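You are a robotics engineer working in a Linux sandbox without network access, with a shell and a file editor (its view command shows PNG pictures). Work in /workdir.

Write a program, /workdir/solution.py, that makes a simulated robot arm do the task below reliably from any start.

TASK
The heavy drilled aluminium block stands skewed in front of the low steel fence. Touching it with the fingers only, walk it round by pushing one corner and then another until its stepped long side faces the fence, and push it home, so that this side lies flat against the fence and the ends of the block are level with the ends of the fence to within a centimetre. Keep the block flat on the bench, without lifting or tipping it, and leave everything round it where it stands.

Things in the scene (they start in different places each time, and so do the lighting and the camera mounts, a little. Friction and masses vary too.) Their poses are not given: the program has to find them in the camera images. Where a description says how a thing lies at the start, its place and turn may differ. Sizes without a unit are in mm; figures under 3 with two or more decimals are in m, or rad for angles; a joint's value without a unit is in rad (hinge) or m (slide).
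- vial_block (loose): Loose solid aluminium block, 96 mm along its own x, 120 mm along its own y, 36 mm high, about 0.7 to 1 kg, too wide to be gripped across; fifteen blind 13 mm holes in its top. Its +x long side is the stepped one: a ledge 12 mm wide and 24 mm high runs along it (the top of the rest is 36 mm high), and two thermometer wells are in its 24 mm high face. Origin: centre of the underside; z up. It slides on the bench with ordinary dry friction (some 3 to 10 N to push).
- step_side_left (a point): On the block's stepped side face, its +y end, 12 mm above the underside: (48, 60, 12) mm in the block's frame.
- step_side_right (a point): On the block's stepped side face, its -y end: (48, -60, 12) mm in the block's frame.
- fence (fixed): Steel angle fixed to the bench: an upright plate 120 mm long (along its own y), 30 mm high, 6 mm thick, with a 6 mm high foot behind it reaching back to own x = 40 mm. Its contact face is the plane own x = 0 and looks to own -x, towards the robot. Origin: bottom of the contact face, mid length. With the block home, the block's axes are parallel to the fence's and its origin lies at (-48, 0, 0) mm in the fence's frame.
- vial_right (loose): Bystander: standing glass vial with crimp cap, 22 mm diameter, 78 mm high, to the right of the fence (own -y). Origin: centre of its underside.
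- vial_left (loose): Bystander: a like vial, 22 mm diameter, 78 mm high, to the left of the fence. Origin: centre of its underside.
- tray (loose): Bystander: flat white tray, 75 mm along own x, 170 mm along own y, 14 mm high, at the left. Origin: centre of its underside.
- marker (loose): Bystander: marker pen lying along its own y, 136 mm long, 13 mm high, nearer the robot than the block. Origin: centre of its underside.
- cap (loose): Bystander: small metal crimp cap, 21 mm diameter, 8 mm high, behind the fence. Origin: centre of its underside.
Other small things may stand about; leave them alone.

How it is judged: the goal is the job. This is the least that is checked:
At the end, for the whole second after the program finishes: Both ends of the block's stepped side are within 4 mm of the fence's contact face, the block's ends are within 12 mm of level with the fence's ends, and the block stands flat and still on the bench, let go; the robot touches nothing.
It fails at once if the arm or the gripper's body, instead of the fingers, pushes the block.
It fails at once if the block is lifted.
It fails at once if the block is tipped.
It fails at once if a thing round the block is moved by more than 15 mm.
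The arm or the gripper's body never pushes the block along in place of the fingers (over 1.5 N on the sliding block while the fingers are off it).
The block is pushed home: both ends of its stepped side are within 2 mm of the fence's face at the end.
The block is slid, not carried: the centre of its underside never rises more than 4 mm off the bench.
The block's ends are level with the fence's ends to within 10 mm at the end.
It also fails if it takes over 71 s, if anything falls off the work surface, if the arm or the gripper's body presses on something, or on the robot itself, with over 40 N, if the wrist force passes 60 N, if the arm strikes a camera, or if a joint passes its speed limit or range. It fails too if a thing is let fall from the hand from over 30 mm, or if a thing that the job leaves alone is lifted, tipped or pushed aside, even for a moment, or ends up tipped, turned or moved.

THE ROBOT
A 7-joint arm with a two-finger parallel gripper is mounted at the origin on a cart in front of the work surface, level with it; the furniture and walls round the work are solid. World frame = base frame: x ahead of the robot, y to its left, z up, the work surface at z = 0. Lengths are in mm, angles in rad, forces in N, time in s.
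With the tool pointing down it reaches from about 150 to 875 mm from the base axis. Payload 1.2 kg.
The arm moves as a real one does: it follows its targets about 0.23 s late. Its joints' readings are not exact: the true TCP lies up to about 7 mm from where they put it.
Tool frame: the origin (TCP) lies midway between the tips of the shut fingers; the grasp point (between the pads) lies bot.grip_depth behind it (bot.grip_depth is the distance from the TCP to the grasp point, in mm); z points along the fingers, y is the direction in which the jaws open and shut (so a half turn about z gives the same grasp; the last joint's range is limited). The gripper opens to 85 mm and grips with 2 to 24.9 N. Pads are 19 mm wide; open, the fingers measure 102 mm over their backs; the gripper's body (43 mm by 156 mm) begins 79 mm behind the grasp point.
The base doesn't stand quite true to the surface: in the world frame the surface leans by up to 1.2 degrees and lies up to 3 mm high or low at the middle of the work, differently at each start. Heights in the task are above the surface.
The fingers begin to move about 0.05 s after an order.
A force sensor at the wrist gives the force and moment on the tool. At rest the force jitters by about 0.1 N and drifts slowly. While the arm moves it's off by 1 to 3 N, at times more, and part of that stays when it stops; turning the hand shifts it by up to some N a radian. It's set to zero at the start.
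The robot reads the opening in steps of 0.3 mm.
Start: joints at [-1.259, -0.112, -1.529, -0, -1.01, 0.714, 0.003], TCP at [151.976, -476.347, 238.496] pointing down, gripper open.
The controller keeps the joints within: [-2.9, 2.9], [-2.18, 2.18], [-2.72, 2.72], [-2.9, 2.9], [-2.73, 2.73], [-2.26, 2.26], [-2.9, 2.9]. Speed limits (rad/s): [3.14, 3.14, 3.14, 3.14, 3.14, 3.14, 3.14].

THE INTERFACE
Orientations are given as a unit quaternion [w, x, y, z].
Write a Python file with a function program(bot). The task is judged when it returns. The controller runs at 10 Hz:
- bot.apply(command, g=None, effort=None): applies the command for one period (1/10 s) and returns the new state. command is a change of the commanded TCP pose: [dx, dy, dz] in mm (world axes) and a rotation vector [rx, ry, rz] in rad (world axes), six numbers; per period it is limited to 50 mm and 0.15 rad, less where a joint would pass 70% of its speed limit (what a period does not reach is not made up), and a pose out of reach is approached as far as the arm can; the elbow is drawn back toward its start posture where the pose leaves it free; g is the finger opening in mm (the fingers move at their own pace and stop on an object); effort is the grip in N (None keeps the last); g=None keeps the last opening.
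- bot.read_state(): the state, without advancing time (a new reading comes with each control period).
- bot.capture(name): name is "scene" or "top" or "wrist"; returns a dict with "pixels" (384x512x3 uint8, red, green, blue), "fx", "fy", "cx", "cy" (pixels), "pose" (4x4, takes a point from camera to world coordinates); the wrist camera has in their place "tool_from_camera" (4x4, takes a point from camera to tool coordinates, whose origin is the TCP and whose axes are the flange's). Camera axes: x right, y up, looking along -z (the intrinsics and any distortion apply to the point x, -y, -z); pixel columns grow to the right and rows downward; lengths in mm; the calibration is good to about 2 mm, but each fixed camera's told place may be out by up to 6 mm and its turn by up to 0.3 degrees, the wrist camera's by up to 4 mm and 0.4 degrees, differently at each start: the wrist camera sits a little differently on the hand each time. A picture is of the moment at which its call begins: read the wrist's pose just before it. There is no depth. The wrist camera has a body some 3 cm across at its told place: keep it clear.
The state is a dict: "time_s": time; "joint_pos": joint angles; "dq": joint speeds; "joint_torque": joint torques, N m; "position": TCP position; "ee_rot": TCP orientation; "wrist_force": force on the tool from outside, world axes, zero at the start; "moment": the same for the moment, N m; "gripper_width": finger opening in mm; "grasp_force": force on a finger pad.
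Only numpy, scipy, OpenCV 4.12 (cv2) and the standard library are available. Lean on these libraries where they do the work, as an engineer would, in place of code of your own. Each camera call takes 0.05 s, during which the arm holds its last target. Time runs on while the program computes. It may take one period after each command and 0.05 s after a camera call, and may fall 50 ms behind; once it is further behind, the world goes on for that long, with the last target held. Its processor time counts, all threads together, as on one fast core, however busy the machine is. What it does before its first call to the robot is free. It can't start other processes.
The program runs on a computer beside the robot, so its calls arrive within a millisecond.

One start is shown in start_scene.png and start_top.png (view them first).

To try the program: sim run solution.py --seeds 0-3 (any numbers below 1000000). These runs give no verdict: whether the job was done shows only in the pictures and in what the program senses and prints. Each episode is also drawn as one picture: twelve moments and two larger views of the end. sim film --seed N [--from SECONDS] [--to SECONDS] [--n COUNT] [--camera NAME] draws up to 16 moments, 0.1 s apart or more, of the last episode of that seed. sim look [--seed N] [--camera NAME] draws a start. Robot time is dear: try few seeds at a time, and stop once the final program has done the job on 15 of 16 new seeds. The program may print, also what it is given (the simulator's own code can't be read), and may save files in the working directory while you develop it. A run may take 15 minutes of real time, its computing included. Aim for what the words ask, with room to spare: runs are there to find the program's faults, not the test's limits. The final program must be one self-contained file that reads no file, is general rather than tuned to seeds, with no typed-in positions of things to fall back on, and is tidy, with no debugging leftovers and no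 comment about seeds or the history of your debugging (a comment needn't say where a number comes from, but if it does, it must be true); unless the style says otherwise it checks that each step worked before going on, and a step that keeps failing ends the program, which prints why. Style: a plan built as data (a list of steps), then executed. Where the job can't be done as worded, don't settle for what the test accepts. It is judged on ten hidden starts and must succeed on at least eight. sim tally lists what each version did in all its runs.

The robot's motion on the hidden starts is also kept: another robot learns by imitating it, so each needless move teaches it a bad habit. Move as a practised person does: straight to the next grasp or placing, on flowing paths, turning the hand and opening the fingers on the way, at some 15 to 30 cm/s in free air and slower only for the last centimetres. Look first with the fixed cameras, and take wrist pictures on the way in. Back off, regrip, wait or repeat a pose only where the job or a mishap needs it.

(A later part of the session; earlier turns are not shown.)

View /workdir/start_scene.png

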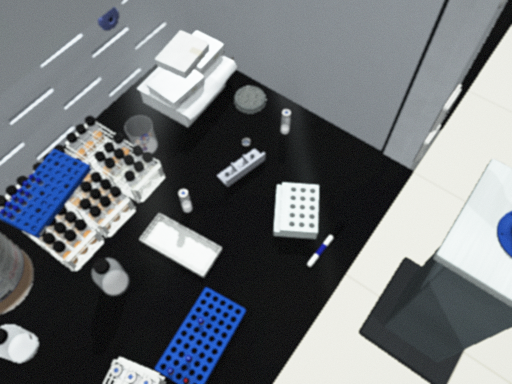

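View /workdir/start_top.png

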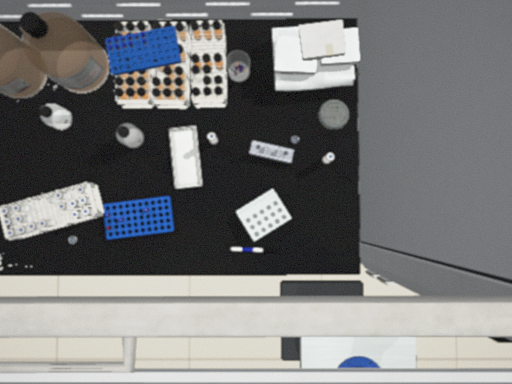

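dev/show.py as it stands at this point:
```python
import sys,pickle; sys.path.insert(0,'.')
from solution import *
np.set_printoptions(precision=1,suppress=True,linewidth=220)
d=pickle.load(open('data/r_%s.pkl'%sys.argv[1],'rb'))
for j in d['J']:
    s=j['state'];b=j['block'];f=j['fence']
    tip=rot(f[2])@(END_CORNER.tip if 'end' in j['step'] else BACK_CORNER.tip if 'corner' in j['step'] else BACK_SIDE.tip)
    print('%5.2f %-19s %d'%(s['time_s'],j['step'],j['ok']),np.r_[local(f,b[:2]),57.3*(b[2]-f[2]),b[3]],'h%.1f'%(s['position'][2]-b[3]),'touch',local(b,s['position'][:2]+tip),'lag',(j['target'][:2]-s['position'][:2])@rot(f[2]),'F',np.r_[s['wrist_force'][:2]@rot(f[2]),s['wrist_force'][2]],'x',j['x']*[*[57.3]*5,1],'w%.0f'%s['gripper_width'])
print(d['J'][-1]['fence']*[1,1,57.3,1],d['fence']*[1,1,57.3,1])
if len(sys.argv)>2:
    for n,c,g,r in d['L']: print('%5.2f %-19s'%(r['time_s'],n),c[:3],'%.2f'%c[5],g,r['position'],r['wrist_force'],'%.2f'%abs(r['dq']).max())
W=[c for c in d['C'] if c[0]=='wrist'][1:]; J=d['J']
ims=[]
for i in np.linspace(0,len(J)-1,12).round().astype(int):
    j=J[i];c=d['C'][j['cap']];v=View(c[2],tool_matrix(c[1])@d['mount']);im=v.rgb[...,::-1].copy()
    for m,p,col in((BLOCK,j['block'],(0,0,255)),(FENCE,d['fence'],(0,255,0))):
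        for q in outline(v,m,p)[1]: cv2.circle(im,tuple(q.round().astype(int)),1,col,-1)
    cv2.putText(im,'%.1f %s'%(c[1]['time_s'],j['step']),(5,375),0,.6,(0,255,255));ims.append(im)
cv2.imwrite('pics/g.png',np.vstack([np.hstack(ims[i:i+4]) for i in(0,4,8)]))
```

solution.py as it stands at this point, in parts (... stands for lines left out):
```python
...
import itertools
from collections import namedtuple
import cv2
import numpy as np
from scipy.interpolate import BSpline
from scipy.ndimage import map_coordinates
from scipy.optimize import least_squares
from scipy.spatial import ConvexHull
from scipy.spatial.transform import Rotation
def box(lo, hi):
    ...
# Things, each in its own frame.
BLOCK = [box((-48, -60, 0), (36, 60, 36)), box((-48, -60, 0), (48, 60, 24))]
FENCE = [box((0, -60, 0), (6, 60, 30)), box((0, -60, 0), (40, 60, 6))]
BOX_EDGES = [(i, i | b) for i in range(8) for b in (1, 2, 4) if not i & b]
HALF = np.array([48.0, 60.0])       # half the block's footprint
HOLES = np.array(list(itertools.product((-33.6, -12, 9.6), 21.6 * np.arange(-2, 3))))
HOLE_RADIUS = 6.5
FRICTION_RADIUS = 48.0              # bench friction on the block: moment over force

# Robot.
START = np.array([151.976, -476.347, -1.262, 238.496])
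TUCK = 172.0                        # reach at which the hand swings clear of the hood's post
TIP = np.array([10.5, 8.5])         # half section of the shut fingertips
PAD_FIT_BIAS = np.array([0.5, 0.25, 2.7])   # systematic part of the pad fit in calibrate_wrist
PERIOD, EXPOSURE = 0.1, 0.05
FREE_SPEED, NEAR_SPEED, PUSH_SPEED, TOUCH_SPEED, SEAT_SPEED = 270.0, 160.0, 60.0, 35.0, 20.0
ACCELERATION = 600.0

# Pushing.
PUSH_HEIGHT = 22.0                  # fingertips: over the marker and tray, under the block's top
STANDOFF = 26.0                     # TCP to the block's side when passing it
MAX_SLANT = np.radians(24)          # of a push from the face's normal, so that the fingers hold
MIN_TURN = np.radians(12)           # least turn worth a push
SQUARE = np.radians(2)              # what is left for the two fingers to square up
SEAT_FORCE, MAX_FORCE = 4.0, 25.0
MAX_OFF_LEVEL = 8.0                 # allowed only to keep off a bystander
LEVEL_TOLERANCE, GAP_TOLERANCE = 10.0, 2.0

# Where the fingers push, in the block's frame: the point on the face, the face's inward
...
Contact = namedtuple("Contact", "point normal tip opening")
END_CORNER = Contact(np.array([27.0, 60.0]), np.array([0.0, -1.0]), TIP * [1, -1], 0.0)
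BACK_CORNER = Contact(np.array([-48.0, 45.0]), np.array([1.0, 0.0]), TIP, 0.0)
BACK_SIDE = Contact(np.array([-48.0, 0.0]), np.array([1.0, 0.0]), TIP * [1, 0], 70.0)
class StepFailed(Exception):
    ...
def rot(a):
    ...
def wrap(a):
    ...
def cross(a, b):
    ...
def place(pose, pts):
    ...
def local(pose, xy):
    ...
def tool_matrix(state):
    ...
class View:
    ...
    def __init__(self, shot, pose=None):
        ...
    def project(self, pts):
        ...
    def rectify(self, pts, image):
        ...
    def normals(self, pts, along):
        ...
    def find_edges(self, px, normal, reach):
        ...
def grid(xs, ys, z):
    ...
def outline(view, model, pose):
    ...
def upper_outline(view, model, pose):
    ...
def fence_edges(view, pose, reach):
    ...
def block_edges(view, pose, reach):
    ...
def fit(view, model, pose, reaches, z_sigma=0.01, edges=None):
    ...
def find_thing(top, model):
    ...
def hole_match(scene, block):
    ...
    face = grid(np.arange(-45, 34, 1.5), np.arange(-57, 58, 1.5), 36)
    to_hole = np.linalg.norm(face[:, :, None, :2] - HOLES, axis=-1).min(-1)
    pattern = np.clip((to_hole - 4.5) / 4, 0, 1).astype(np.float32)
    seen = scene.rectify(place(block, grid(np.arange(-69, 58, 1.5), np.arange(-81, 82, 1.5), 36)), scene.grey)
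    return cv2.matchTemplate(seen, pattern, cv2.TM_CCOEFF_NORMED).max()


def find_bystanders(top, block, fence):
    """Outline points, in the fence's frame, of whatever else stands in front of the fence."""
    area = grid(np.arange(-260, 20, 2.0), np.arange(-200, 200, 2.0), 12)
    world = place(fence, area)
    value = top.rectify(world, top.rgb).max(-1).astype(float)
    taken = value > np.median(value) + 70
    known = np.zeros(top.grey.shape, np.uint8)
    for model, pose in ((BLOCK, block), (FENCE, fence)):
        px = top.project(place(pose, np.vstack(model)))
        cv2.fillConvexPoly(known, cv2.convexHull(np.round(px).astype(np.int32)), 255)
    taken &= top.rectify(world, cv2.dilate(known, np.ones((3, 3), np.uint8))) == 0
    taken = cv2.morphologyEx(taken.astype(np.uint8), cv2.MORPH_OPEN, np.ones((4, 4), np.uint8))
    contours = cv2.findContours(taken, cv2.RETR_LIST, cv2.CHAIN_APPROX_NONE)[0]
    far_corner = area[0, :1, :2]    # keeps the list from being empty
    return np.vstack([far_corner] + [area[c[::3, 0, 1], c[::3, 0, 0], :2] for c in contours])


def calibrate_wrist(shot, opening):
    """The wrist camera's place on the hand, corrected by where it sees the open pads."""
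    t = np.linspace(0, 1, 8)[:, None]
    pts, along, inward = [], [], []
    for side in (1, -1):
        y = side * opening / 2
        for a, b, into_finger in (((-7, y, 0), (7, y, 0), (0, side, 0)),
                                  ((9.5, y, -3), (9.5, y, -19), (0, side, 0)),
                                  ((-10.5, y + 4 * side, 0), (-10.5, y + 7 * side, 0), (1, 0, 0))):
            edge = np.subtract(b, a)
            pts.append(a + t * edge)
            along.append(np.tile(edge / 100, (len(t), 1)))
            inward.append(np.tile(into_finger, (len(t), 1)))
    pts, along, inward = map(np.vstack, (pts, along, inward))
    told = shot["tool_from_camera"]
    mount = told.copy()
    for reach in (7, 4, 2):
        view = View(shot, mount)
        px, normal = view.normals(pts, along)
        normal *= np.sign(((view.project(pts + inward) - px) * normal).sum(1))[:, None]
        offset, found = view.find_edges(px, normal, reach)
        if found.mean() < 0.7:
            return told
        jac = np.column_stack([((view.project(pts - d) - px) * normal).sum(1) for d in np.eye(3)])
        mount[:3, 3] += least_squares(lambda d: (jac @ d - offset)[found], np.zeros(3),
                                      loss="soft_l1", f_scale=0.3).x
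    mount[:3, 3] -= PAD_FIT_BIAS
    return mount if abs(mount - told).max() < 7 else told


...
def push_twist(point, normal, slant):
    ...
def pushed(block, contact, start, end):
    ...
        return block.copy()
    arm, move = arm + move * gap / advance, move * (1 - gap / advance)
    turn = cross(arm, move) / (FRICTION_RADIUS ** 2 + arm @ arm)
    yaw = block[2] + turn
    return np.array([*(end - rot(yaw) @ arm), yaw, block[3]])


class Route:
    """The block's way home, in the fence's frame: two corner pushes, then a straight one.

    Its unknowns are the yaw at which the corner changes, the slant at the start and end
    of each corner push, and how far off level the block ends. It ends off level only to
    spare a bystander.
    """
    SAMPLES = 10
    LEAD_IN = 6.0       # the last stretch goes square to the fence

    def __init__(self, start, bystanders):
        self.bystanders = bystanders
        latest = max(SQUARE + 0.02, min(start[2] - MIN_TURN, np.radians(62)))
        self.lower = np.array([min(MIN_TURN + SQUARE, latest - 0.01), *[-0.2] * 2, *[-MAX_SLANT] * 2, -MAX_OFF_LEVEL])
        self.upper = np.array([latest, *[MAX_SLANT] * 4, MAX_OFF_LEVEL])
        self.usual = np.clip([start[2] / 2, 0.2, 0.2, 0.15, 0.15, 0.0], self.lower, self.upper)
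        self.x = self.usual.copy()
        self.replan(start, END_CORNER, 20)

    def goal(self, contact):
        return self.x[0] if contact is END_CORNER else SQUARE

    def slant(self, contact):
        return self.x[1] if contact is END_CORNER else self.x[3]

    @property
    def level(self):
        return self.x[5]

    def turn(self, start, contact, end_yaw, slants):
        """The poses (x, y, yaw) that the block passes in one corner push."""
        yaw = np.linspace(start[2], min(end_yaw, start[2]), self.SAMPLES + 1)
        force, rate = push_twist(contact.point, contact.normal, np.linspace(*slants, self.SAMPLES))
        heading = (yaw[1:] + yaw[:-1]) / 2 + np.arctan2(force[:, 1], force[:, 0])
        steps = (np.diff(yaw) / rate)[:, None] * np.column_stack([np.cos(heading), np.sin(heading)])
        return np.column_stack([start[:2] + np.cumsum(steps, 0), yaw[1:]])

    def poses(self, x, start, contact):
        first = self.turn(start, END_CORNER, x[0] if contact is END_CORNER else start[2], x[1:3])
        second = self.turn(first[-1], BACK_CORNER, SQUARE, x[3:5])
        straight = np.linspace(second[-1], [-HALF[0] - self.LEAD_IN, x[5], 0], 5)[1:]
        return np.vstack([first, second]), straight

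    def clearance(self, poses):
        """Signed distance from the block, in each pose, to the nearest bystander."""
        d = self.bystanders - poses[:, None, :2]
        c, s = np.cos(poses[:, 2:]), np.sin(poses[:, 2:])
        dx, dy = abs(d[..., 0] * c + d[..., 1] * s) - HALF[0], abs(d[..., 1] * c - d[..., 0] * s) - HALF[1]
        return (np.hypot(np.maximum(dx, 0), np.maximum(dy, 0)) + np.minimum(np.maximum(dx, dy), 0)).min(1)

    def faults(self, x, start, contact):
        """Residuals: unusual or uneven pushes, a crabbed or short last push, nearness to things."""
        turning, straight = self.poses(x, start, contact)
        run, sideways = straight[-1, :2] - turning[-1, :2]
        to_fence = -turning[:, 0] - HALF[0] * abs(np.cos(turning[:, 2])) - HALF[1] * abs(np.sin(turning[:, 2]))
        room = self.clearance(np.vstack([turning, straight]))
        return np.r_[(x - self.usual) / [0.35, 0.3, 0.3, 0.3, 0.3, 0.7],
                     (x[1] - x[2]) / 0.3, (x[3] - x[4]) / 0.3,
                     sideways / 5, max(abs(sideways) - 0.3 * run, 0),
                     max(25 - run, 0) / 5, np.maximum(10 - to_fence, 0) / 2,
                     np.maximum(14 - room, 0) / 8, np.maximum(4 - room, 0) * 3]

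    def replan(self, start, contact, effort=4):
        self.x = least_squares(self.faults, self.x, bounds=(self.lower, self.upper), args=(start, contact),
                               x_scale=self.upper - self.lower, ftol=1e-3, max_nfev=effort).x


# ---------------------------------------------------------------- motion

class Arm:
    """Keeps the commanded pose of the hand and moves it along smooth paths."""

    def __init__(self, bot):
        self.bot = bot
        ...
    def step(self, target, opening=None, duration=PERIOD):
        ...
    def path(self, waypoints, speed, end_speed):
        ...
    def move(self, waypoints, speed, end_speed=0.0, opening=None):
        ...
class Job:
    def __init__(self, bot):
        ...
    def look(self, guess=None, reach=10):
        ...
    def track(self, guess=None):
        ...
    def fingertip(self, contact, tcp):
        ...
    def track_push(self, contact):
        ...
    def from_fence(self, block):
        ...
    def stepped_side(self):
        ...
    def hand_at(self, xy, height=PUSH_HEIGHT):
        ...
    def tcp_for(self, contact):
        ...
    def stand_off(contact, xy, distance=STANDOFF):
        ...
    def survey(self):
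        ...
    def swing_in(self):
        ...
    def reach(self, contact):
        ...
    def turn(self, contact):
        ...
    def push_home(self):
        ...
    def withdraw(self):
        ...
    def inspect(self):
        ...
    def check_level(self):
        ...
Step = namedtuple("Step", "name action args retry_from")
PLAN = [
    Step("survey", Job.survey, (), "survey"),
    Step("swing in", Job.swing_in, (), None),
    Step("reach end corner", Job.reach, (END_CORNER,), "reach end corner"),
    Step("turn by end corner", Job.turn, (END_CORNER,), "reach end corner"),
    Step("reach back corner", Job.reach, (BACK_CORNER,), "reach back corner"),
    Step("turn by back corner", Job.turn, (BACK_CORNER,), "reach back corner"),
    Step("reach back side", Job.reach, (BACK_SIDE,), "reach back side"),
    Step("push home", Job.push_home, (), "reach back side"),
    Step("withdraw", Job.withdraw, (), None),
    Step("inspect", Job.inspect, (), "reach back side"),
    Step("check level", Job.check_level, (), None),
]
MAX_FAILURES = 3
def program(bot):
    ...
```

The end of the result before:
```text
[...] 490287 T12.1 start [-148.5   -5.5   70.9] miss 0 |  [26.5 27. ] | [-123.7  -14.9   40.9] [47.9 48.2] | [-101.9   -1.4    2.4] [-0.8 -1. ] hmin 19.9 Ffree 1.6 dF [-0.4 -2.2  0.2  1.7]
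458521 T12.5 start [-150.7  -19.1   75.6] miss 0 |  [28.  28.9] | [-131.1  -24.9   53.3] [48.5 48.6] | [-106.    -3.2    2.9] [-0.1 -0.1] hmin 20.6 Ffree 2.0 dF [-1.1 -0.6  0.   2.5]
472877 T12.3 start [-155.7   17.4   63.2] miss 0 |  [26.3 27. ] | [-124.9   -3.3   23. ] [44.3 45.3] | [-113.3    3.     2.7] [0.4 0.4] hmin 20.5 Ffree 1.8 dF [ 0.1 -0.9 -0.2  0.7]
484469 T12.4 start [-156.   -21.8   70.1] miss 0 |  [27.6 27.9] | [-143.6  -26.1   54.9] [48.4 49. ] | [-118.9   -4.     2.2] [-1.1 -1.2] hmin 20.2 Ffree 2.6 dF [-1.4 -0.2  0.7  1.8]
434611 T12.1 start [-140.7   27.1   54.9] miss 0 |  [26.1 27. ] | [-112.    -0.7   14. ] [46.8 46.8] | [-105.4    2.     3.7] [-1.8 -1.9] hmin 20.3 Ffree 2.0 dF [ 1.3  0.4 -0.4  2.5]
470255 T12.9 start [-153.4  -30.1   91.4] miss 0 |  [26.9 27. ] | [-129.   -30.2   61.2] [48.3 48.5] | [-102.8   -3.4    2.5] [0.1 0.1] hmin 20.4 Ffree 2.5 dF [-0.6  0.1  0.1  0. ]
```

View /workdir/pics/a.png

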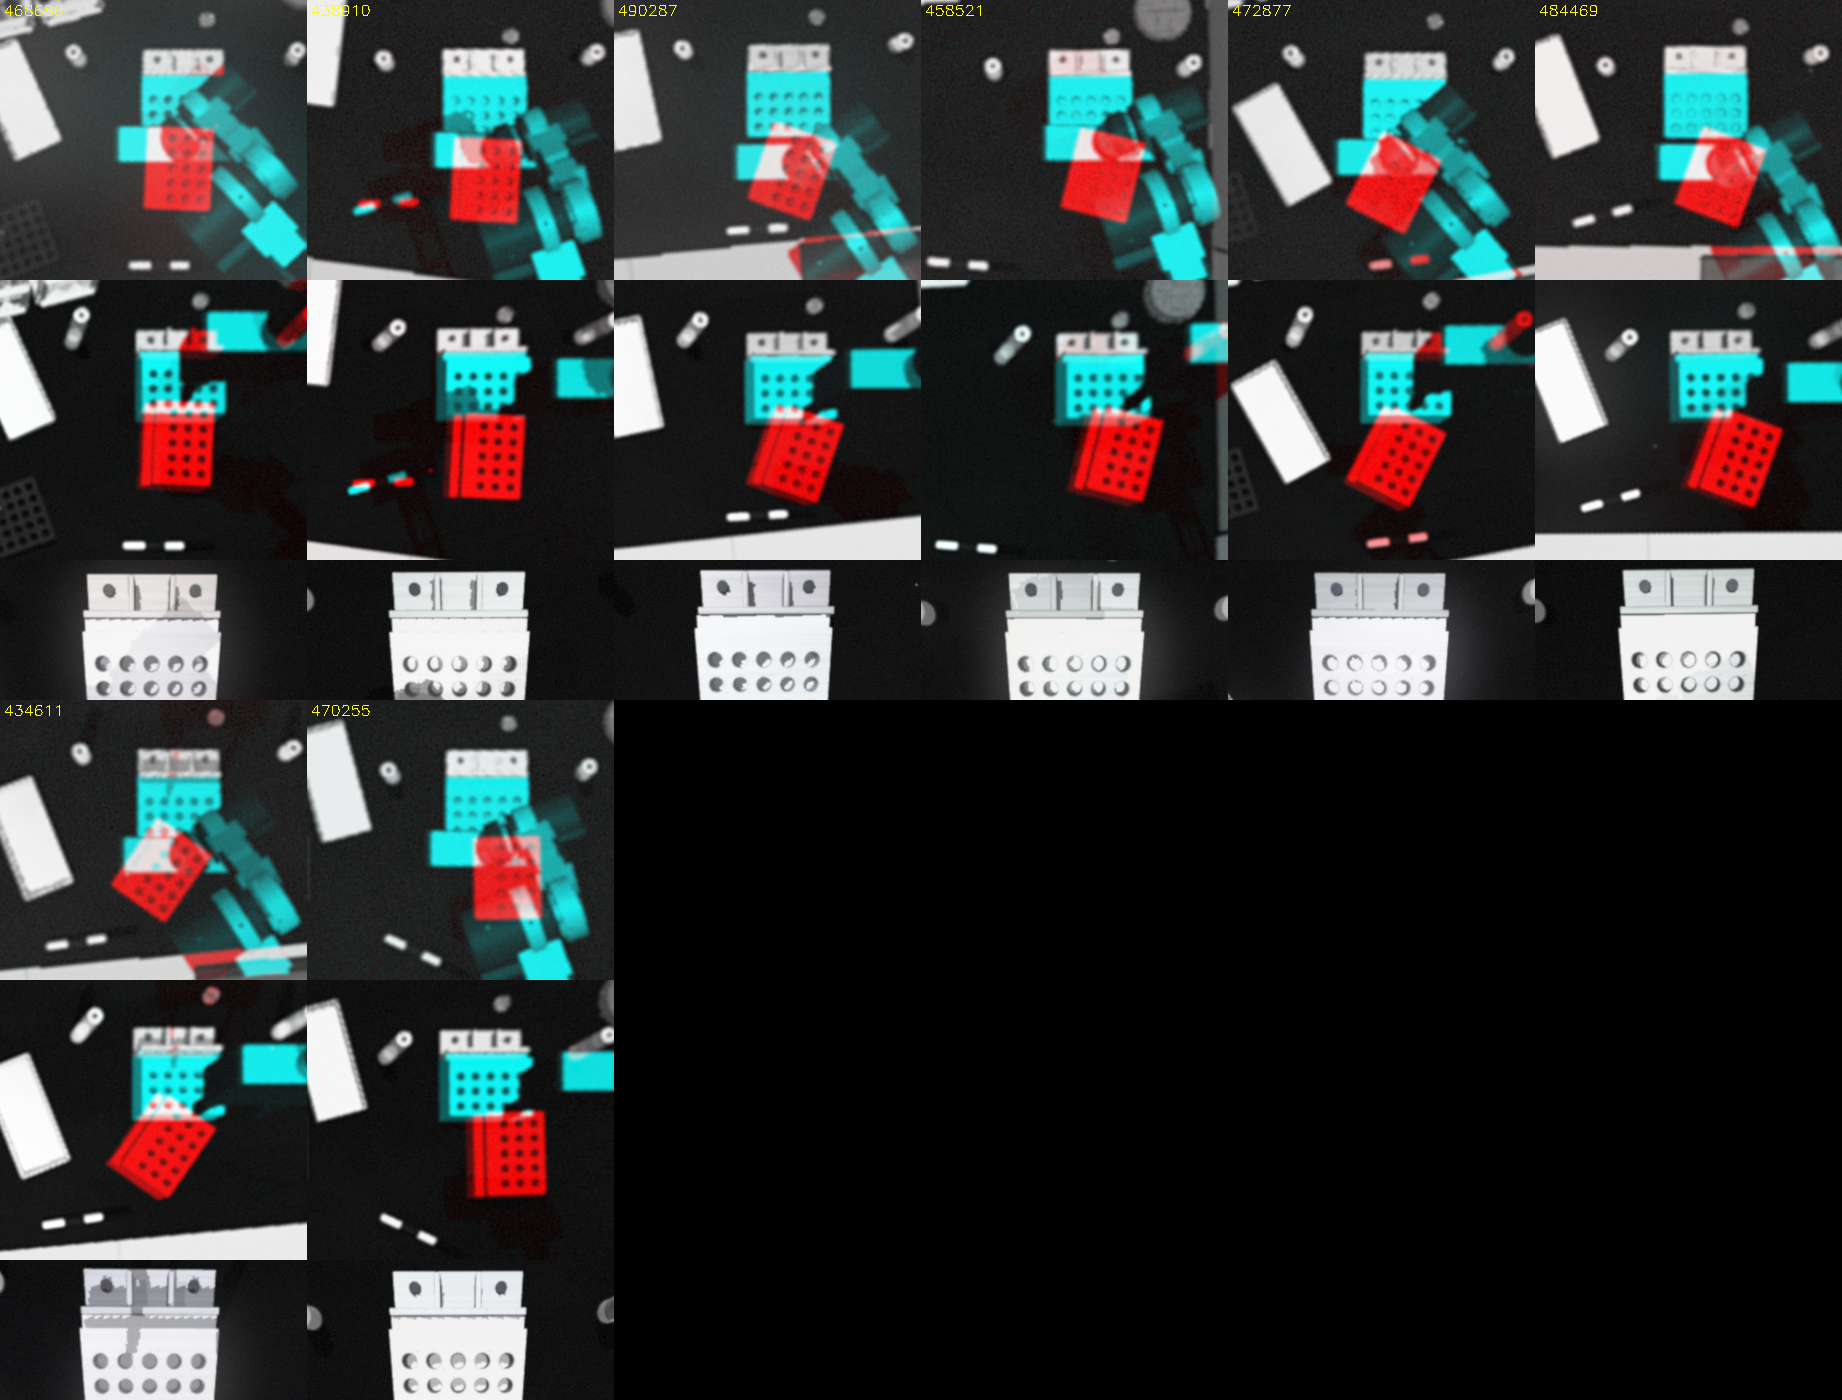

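```bash
cd /workdir; python3 dev/show.py 438910 | head -12; cat > dev/mk.py <<'E'
import sys,pickle,glob; sys.path.insert(0,'.')
from solution import *
np.set_printoptions(precision=1,suppress=True,linewidth=250)
ims=[]
for fn in sorted(glob.glob('data/s*.pkl'))+sorted(glob.glob('data/r_*.pkl')):
    d=pickle.load(open(fn,'rb')); t=View(d['top'] if 'top' in d else d['C'][0][2])
    g=grid(np.arange(280,480,1.),np.arange(50,500,1.),8); im=t.rectify(g,t.rgb).astype(int)
    blue=(im[...,2]-im[...,0]>50)
    n,l,st,c=cv2.connectedComponentsWithStats(blue.astype('u1')); k=[i for i in range(1,n) if 150<st[i,4]<900]
    if len(k)!=1: print(fn,st[1:,4]); continue
    P=g[l==k[0]][:,:2]; m=P.mean(0); a=np.linalg.svd(P-m)[2][0]; a*=np.sign(a[1]); yaw=np.arctan2(a[1],a[0])
    im=t.rectify(place([*m,yaw,0],grid(np.arange(110,-110,-1.),np.arange(-25,25,1.),8)),t.rgb)
    prof=im[22:28].max(-1).mean(0); on=110-np.where(prof>110)[0]
    print(fn[5:],m,'%.0f'%(np.degrees(yaw)-90),st[k[0],4],on.max(),on.min(),np.array([prof[35:55].mean(),prof[165:185].mean()]))
    ims.append((255*(im[...,::-1]/255.)**.5).astype('u1'))
ims+=[0*ims[0]]*(-len(ims)%5)
cv2.imwrite('pics/m.png',cv2.resize(np.vstack([np.hstack(ims[i:i+5]) for i in range(0,len(ims),5)]),None,fx=1.6,fy=1.6))
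E
python3 dev/mk.py
```

View /workdir/pics/g.png

View /workdir/pics/m.png

```text
 3.45 reach end corner    1 [-157.2   -1.7   87.     2.4] h135.2 touch [-30.1 144. ] lag [34.3 24.1] F [-0.3 -1.3 -0.2] x [40.8 10.6 10.6  8.4  8.4  0. ] w1
 4.10 reach end corner    1 [-157.2   -1.7   86.8    1.9] h65.3 touch [17.2 83.6] lag [7.9 8.3] F [-1.  -1.1 -0.5] x [40.8 10.6 10.6  8.4  8.4  0. ] w1
 4.55 turn by end corner  1 [-157.2   -1.7   86.7    1.5] h25.3 touch [26.2 71.9] lag [11.6 -0.3] F [-0.9 -0.8  0.3] x [40.8 10.6 10.6  8.4  8.4  0. ] w1
 4.70 turn by end corner  1 [-157.1   -1.8   86.7    1.2] h21.2 touch [25.3 68.3] lag [14.   5.4] F [-1.  -1.4  0.2] x [40.9 10.7 10.6  8.4  8.4  0. ] w1
 4.85 turn by end corner  1 [-156.9   -1.7   86.4    1. ] h21.7 touch [28.9 60.2] lag [12.8  6.9] F [-1.4 -0.7 -0.3] x [41.3 10.8 10.8  8.5  8.4  0. ] w1
 5.00 turn by end corner  1 [-153.1   -1.5   82.3    0.9] h21.9 touch [28.9 60.2] lag [14.4  7. ] F [-2.  -0.9  0.1] x [41.  10.8 10.7  8.4  8.4  0. ] w1
 5.15 turn by end corner  1 [-148.8   -1.2   77.     0.8] h22.1 touch [28.8 60.2] lag [14.8  5.5] F [-2.5 -1.8  0.9] x [40.9 10.8 10.8  8.4  8.4  0. ] w1
 5.30 turn by end corner  1 [-144.4   -0.9   71.2    0.7] h22.3 touch [28.8 60. ] lag [14.2  3.1] F [-2.  -0.4  0.5] x [40.7 10.9 10.8  8.4  8.4  0. ] w1
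 5.45 turn by end corner  1 [-139.7   -2.1   66.5    0.8] h22.4 touch [28.9 60. ] lag [14.1  2.6] F [-2.1 -1.2  0.7] x [40.5 10.9 10.9  8.4  8.4  0. ] w1
 5.60 turn by end corner  1 [-135.1   -3.4   61.6    1. ] h22.3 touch [28.7 60. ] lag [14.  2.] F [-2.2 -0.8  1. ] x [40.3 11.  10.9  8.4  8.3  0. ] w1
 5.75 turn by end corner  1 [-130.7   -5.2   56.7    1.1] h22.2 touch [28.8 60. ] lag [13.8  1.2] F [-2.   0.1  1.4] x [39.8 11.  11.   8.4  8.3  0. ] w1
 5.90 turn by end corner  1 [-126.6   -7.    51.8    1.1] h22.0 touch [28.7 60. ] lag [13.9  0.3] F [-2.1 -0.5  1.8] x [39.5 11.1 11.1  8.3  8.3  0. ] w1
s00.pkl [324.  402.3] -1 346 47 -44 [37.2 31.3]
s01.pkl [332.8 280.4] 4 362 48 -44 [36.9 29.2]
s02.pkl [332.6 351.7] 18 345 48 -44 [37.7 30. ]
s03.pkl [386.4 339.4] 16 352 48 -44 [35.5 29.2]
s04.pkl [312.  347.8] 4 390 48 -45 [40.4 31.2]
s05.pkl [351.5 311. ] 17 338 49 -44 [50.2 51.4]
s06.pkl [347.8 380. ] 9 398 49 -44 [42.2 32.5]
s07.pkl [382.6 299.7] 2 388 48 -44 [37.4 30.1]
s1_428615.pkl [406.  332.2] -9 359 48 -44 [33.4 27.7]
s1_431597.pkl [340.6 326.1] -5 335 48 -43 [46.7 41.5]
s1_433038.pkl [343.3 384.9] 4 346 48 -43 [38.5 28.8]
s1_441581.pkl [328.2 313.7] 8 383 48 -44 [36.1 30.1]
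s1_447839.pkl [356.8 378.1] 6 372 48 -44 [37.3 28.6]
s1_448676.pkl [328.9 335.7] 10 350 48 -44 [38.6 30.6]
s1_450786.pkl [334.4 280. ] -16 281 48 -44 [57.8 54.4]
s1_451821.pkl [347.7 270.6] 9 298 49 -43 [35.8 31. ]
s1_455642.pkl [396.8 357.1] -11 361 49 -44 [37.3 30. ]
s1_458601.pkl [376.2 350.5] -6 331 48 -45 [37.7 30.9]
s1_460062.pkl [346.7 369.6] 21 358 48 -44 [59.5 52.8]
s1_463067.pkl [366.7 355.2] -14 386 48 -45 [39.2 31.7]
s1_466540.pkl [344.4 326.4] -17 406 48 -44 [43.9 31.4]
s1_468396.pkl [353.2 346.1] 7 336 48 -44 [44.7 42.5]
s1_469787.pkl [331.9 302.4] -4 371 47 -44 [35.6 26.5]
s1_475073.pkl [371.2 360.2] 4 359 48 -43 [41.1 32.7]
s1_476081.pkl [314.4 403.2] 2 254 48 -45 [64.2 66. ]
s1_477471.pkl [330.3 358.1] 14 360 48 -44 [34.2 28.5]
s1_483548.pkl [308.  302.2] 7 340 48 -44 [34.7 30.5]
s1_487775.pkl [331. 304.] -3 292 47 -45 [54.  57.2]
s1_492793.pkl [364.7 344.3] -4 306 48 -44 [49.4 49.6]
s1_498591.pkl [331.2 354.6] -1 389 48 -44 [41.5 32.1]
s1_500917.pkl [364.6 359.3] -11 301 48 -45 [51.3 57.9]
s1_508663.pkl [326.  361.8] 2 299 49 -44 [60.6 53.2]
r_428615.pkl [406.  332.2] -9 359 48 -44 [33.4 27.7]
r_434611.pkl [324.3 385.5] 3 362 48 -44 [40.2 32. ]
r_438910.pkl [394.5 374.4] 11 359 48 -109 [36.9 26.3]
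r_441581.pkl [328.2 313.7] 8 383 48 -44 [36.1 30.1]
r_447839.pkl [356.8 378.1] 6 372 48 -44 [37.3 28.6]
r_451821.pkl [347.7 270.6] 9 298 49 -43 [35.8 31. ]
r_458521.pkl [372.1 389.5] -4 387 48 -44 [39.2 29.3]
r_463067.pkl [366.7 355.2] -14 386 48 -45 [39.2 31.7]
r_468686.pkl [371.4 360.7] -14 306 48 -44 [50.2 51.6]
r_470255.pkl [361.2 345. ] -18 364 48 -44 [35.2 29.4]
r_472877.pkl [328.6 313.1] -3 346 48 -44 [38.1 30.4]
r_475073.pkl [371.2 360.2] 4 359 48 -43 [41.1 32.7]
r_483548.pkl [308.  302.2] 7 340 48 -44 [34.7 30.5]
r_484469.pkl [344.9 385.2] 15 379 48 -45 [38.5 29.9]
r_485469.pkl [332.8 280.4] 4 362 48 -44 [36.9 29.2]
r_490287.pkl [321.3 281.5] -3 315 48 -45 [56. 54.]
r_498591.pkl [331.2 354.6] -1 389 48 -44 [41.5 32.1]
r_500917.pkl [364.6 359.3] -11 301 48 -45 [51.3 57.9]
r_502812.pkl [347.8 380. ] 9 398 49 -44 [42.2 32.5]
```

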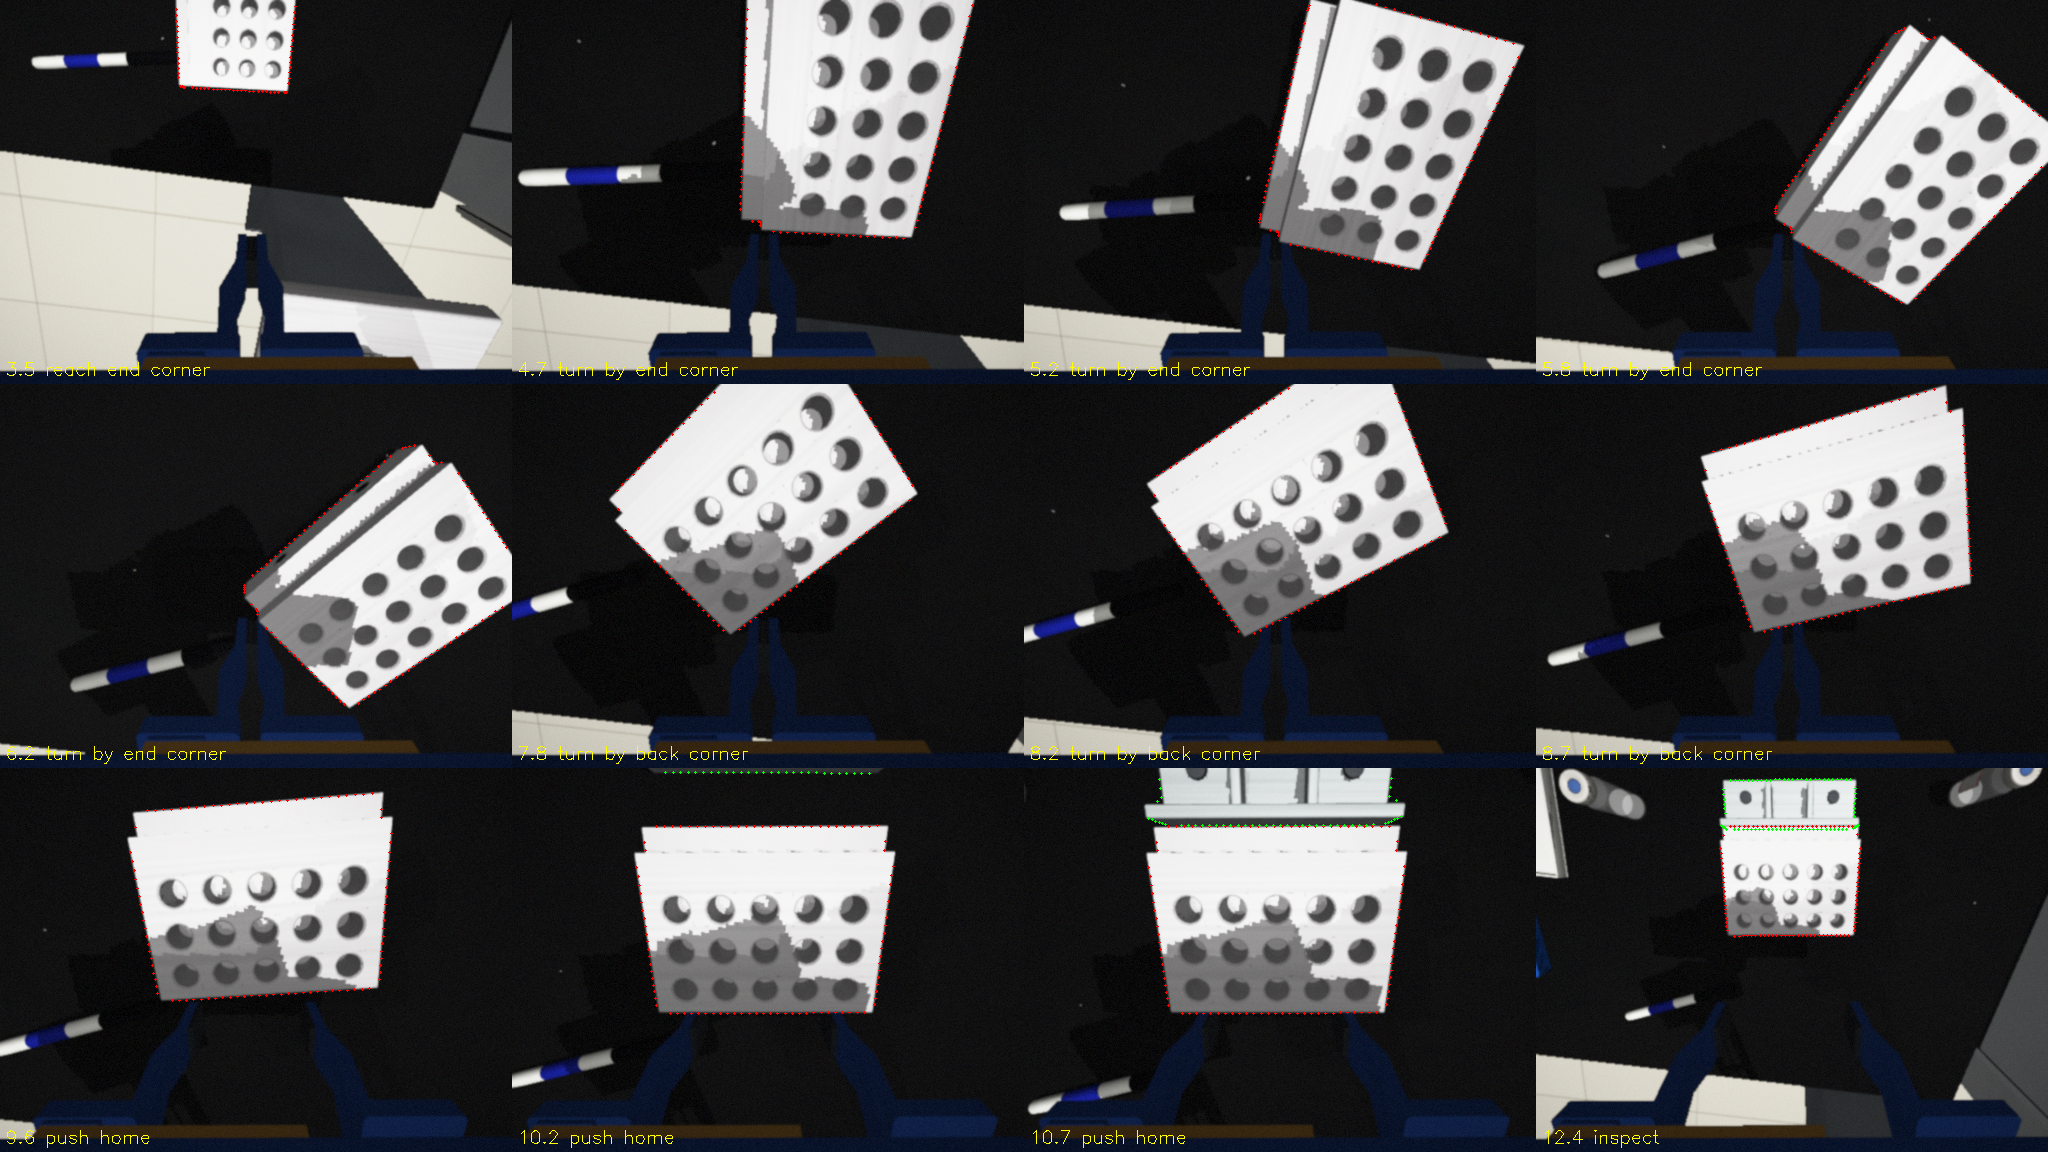

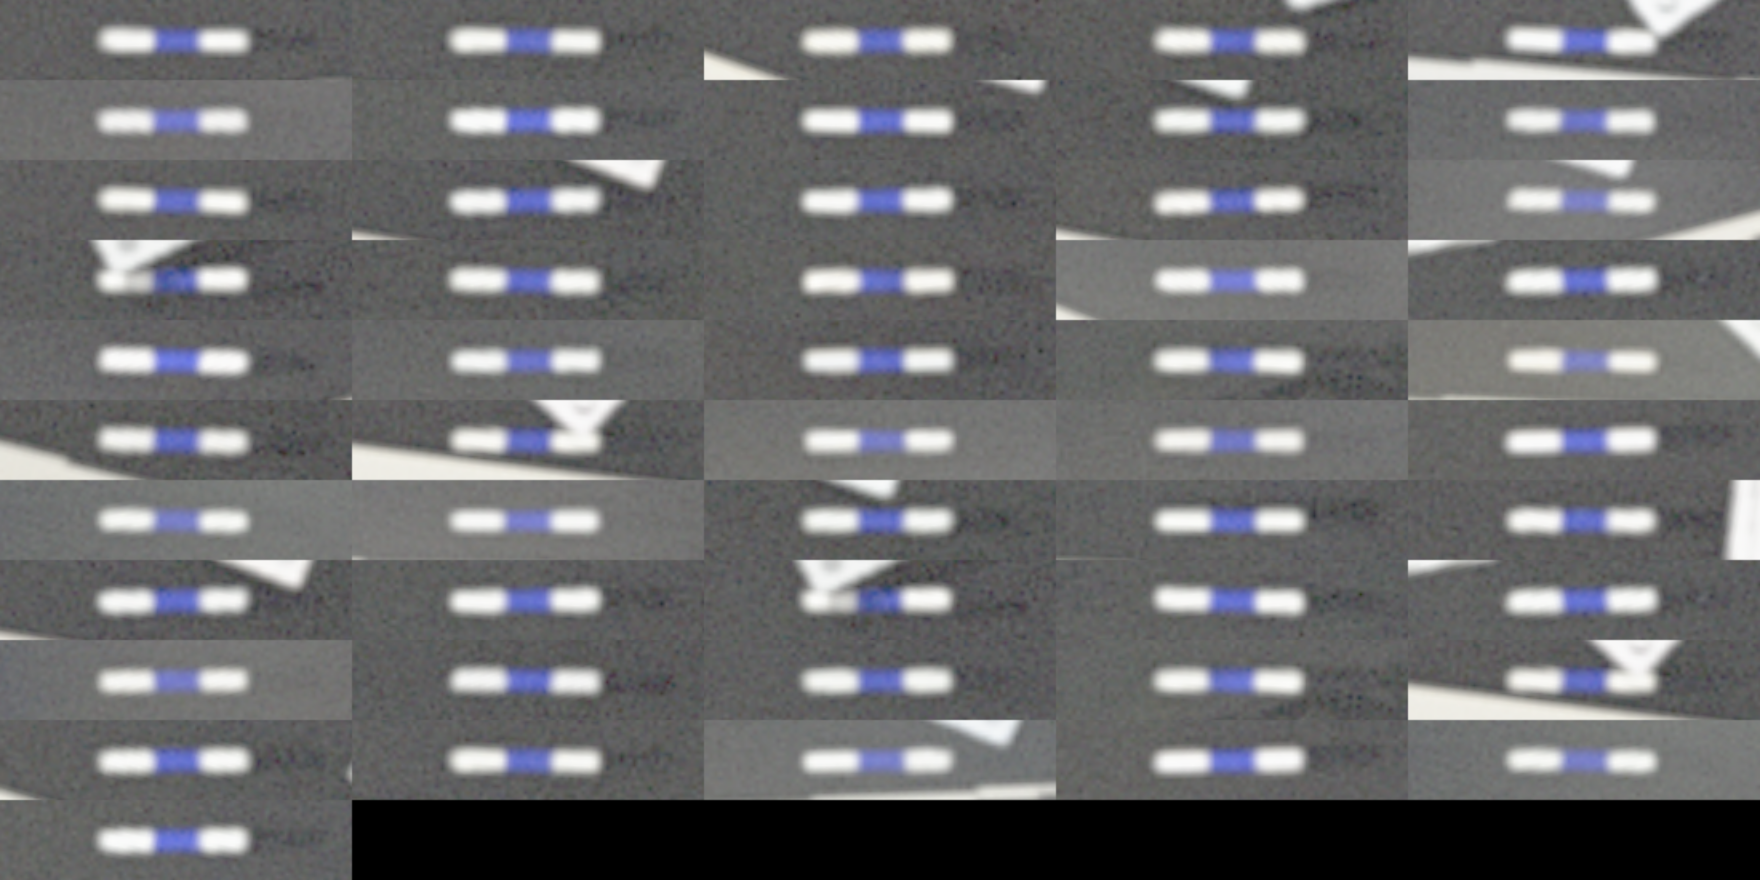

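```bash
cd /workdir; python3 - <<'E'
s=open('solution.py').read()
def rep(a,b):
    global s
    assert s.count(a)==1,a
    s=s.replace(a,b)
a=s.index('def find_bystanders');b=s.index('def calibrate_wrist')
s=s[:a]+'''def find_bystanders(top, block, fence):
    """Outline points, in the fence's frame, of whatever else stands in front of the fence."""
    area = grid(np.arange(-300, 20, 2.0), np.arange(-260, 260, 2.0), 10)
    world, xy = place(fence, area), area[..., :2]
    colour = top.rectify(world, top.rgb).astype(float)
    value = colour.max(-1)
    known = np.zeros(top.grey.shape, np.uint8)
    for model, pose in ((BLOCK, block), (FENCE, fence)):
        px = top.project(place(pose, np.vstack(model)))
        cv2.fillConvexPoly(known, cv2.convexHull(np.round(px).astype(np.int32)), 255)
    taken = (value > np.median(value) + 70) & (top.rectify(world, cv2.dilate(known, None)) == 0)
    taken = cv2.morphologyEx(taken.astype(np.uint8), cv2.MORPH_OPEN, np.ones((4, 4), np.uint8))
    contours = cv2.findContours(taken, cv2.RETR_LIST, cv2.CHAIN_APPROX_NONE)[0]
    points = [xy[c[::3, 0, 1], c[::3, 0, 0]] for c in contours]
    points += marker_outlines(xy, colour[..., 2] - colour[..., 0] > 45, taken > 0)
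    return np.vstack([xy[0, :1], *points])      # the area's far corner keeps this from being empty


def marker_outlines(xy, blue, taken):
    """The whole outline of the marker, found by its blue band: its black cap does not show."""
    count, labels, stats, _ = cv2.connectedComponentsWithStats(blue.astype(np.uint8))
    outlines = []
    for label in range(1, count):
        if not 30 < stats[label, cv2.CC_STAT_AREA] < 200:
            continue
        barrel = xy[labels == label]
        band = barrel.mean(0)
        for _ in range(3):
            axis = np.linalg.eigh(np.cov(barrel.T))[1][:, 1]
            near = (abs((xy - band) @ axis) < 44) & (abs(cross(axis, xy - band)) < 9)
            barrel = xy[(labels == label) | (taken & near)]
        yaw = np.arctan2(*(axis * np.sign(axis[1]))[::-1]) - np.pi / 2
        outlines.append(place([*band, yaw, 0], MARKER_OUTLINE))
    return outlines


'''+s[b:]
rep("FRICTION_RADIUS = 48.0","""# The marker, about its blue band, with its cap to the robot's right.
MARKER_OUTLINE = np.array(list(itertools.product((-7, 0, 7), np.linspace(-90, 47, 24))))
FRICTION_RADIUS = 48.0""")
a=s.index('class Route');b=s.index('    def clearance(')
s=s[:a]+'''class Route:
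    """The block's way home, in the fence's frame: two corner pushes, then a straight one.

    Its unknowns x are the yaw at which the corner changes (0), the slant at the start, early
    in and at the end of the first push (1 to 3), the slant at the start and end of the second
    (4, 5), and how far off level the block ends (6), which it does only to spare a bystander.
    """
    SHARES = np.linspace(0, 1, 15) ** 1.5   # of a push's turn; close at first, where it may turn slowly
    EARLY = 0.2
    LEAD_IN = 6.0                           # the last stretch goes square to the fence

    def __init__(self, start, bystanders):
        self.bystanders = bystanders
        latest = max(SQUARE + 0.02, min(start[2] - MIN_TURN, np.radians(62)))
        earliest = min(MIN_TURN + SQUARE, latest - 0.01)
        self.lower = np.array([earliest, *[EASING_SLANT] * 3, *[-MAX_SLANT] * 2, -MAX_OFF_LEVEL])
        self.upper = np.array([latest, *[MAX_SLANT] * 5, MAX_OFF_LEVEL])
        self.usual = np.clip([start[2] / 2, 0.2, 0.2, 0.2, 0.15, 0.15, 0.0], self.lower, self.upper)
        eased = self.usual - [0, 0.5, 0.2, 0, 0, 0, 0]
        self.x = min((self.solve(x, start, END_CORNER, 15) for x in (self.usual, eased)), key=lambda s: s.cost).x

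    def goal(self, contact):
        return self.x[0] if contact is END_CORNER else SQUARE

    def slant(self, contact):
        return self.x[1] if contact is END_CORNER else self.x[4]

    @property
    def level(self):
        return self.x[6]

    def turn(self, start, contact, end_yaw, knots, slants):
        """The poses (x, y, yaw) that the block passes in one corner push."""
        yaw = start[2] + self.SHARES * min(end_yaw - start[2], 0)
        force, rate = push_twist(contact.point, contact.normal, np.interp(self.SHARES[:-1], knots, slants))
        heading = (yaw[1:] + yaw[:-1]) / 2 + np.arctan2(force[:, 1], force[:, 0])
        steps = (np.diff(yaw) / rate)[:, None] * np.column_stack([np.cos(heading), np.sin(heading)])
        return np.column_stack([start[:2] + np.cumsum(steps, 0), yaw[1:]])

    def poses(self, x, start, contact):
        change = x[0] if contact is END_CORNER else start[2]
        first = self.turn(start, END_CORNER, change, (0, self.EARLY, 1), x[1:4])
        second = self.turn(first[-1], BACK_CORNER, SQUARE, (0, 1), x[4:6])
        straight = np.linspace(second[-1], [-HALF[0] - self.LEAD_IN, x[6], 0], 7)[1:]
        return np.vstack([first, second]), straight

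'''+s[b:]
a=s.index('        return np.r_[(x - self.usual)');b=s.index('# ---------------------------------------------------------------- motion')
s=s[:a]+'''        return np.r_[(x - self.usual) / [0.35, 0.4, 0.4, 0.3, 0.3, 0.3, 0.7],
                     (x[[1, 2, 4]] - x[[2, 3, 5]]) / 0.3,
                     sideways / 5, max(abs(sideways) - 0.3 * run, 0),
                     max(25 - run, 0) / 5, np.maximum(10 - to_fence, 0) / 2,
                     np.maximum(14 - room, 0) / 8, np.maximum(5 - room, 0) * 2]

    def solve(self, x, start, contact, effort):
        return least_squares(self.faults, x, bounds=(self.lower, self.upper), args=(start, contact),
                             x_scale=self.upper - self.lower, ftol=1e-3, max_nfev=effort)

    def replan(self, start, contact):
        self.x = self.solve(self.x, start, contact, 5).x


'''+s[b:]
rep("MIN_TURN = ","EASING_SLANT = np.radians(-19)      # at which the end corner moves the block but hardly turns it\nMIN_TURN = ")
open('solution.py','w').write(s)
E
cat > dev/mc.py <<'E'
import sys,time; sys.path.insert(0,'.')
import solution as S
from solution import *
np.set_printoptions(precision=1,suppress=True,linewidth=250)
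rng=np.random.default_rng(1)
def clr(by,P):
    r=Route.__new__(Route); r.bystanders=by; return r.clearance(np.atleast_2d(P))
def plant(b,a,e,c):
    for i in range(4):
        p,q=a+(e-a)*i/4,a+(e-a)*(i+1)/4; r=local(b,p); u=(q-p)@rot(b[2]); w=cross(r,u)/(c*c+r@r); b=np.array([*(q-rot(b[2]+w)@r),b[2]+w,0])
    return b
tray=np.vstack([np.c_[np.linspace(-37,37,12),np.full(12,s*85)] for s in(1,-1)]+[np.c_[np.full(28,s*37.5),np.linspace(-85,85,28)] for s in(1,-1)])
out=[];tot=0
while len(out)<150:
    tot+=1
    F=np.array([rng.uniform(540,670),rng.uniform(180,330),rng.uniform(-.25,.25),0])
    st=np.array([rng.uniform(-166,-140),rng.uniform(-35,35),rng.uniform(.73,1.6)]); w=place(F,st[:2])
    if w[0]<385 or not 150<w[1]<345: continue
    by=local(F,np.vstack([place([rng.uniform(305,410),rng.uniform(270,405),rng.uniform(-.37,.37),0],MARKER_OUTLINE),place([rng.uniform(490,650),rng.uniform(425,530),1.57+rng.uniform(-.3,.3),0],tray)]))
    if clr(by,st)[0]<3: continue
    out.append(None) if 0 else None
    r0=Route(st,by[:1]+1e3); P=np.vstack(r0.poses(r0.x,st,END_CORNER)); free=clr(by,P).min()
    globals().setdefault('N',[]).append(free)
    if free>4: continue
    t=time.process_time(); r=Route(st,by+rng.normal(size=2)*1); t=time.process_time()-t
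    b=np.r_[st,0]; c=rng.uniform(44,56); T=[st]; n=0; fg=99
    for ct in(END_CORNER,BACK_CORNER):
        for k in range(60):
            r.replan(b[:3],ct); f,rate=push_twist(ct.point,ct.normal,r.slant(ct)); m=f+rate*np.array([-ct.point[1],ct.point[0]])
            rem=(r.goal(ct)-b[2])/min(rate,-1e-3)*np.linalg.norm(m); sd=np.clip(rem,0,9); a=place(b,ct.point)
            b=plant(b,a,a+sd*rot(b[2])@m/np.linalg.norm(m),c); T.append(b[:3]); fg=min(fg,-b[0]-48*abs(np.cos(b[2]))-60*abs(np.sin(b[2])))
            if rem-sd<1.5:break
    run=-54-b[0]; side=r.level-b[1]; T+=list(np.linspace(b[:3],[-54,r.level,0],12))
    out.append([clr(by,st)[0],free,clr(by,np.array(T)).min(),clr(by,[-48,0,0.])[0],run,side,r.level,fg,t*100,*st[:2],st[2]*57.3])
o=np.array(out); print('valid',len(N),'tight',len(o),'hits',(o[:,2]<0).sum(),'hits<-3',(o[:,2]<-3).sum(),'crab bad',(abs(o[:,5])>.42*o[:,4]).sum(),'tmax',o[:,8].max())
print(o[(o[:,2]<0)|(abs(o[:,5])>.42*o[:,4])|(o[:,7]<3)])
E
OMP_NUM_THREADS=1 python3 dev/mc.py
```

```text
valid 4810 tight 150 hits 3 hits<-3 0 crab bad 15 tmax 17.131915700001343
[[  20.7    1.8    7.8   14.2    5.6   -5.     1.3    9.1    5.2 -156.6   -1.    89.7]
 [   8.7   -9.5    6.2   14.6    6.3   -4.9    1.3    9.4    6.  -141.1   11.4   79. ]
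 [   9.6   -1.8    9.3   31.2    8.9   -5.4    1.2   10.1    5.2 -141.1   19.9   73.2]
 [   5.   -34.5   -0.4   21.2   22.6   31.7   -8.    22.6    6.2 -156.4  -23.8   65. ]
 [  11.   -15.1    0.2   27.5   54.6   27.5   -8.    50.6    6.6 -149.6  -25.2   56.8]
 [   9.5   -6.5    4.4   40.6   10.7   -4.9    0.8   13.6   12.1 -151.2   -8.5   81.2]
 [   4.9   -9.2    4.9   55.2    6.1   -5.9    2.     9.8   11.1 -141.9  -10.2   89.9]
 [  10.6   -6.4   -0.4   -7.    18.6    8.2   -8.    18.1    7.1 -142.8    5.1   82.2]
 [   6.8   -2.3    5.1   40.6    4.6    4.5   -1.9    2.2    6.5 -142.4   28.5   83. ]
 [  16.8   -0.2    6.2   43.2   11.    -5.3    0.9   10.8    7.9 -157.6   12.1   90.2]
 [  53.8   -5.8   -1.8   -6.    46.8   14.4   -4.    41.8    7.5 -140.5  -14.2   67.3]
 [   6.     1.1    6.    96.4   12.8   -6.2    1.1   14.8    4.4 -153.3   -2.    89.2]
 [  14.3   -9.4    3.1   35.7   55.8   23.6   -8.    58.6    4.4 -155.5  -29.6   54.5]
 [  28.2    1.6    4.1    9.5    5.6   -4.3    0.9    8.3    4.7 -142.6   -2.5   86.9]
 [   4.7   -4.7    4.7   72.1   10.6   -5.7    1.2   11.7    5.  -144.6    3.2   81.7]
 [  13.7    2.4   10.8   28.9   12.3   -6.7    1.3   15.9    5.2 -143.2   -5.    79.8]]
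```

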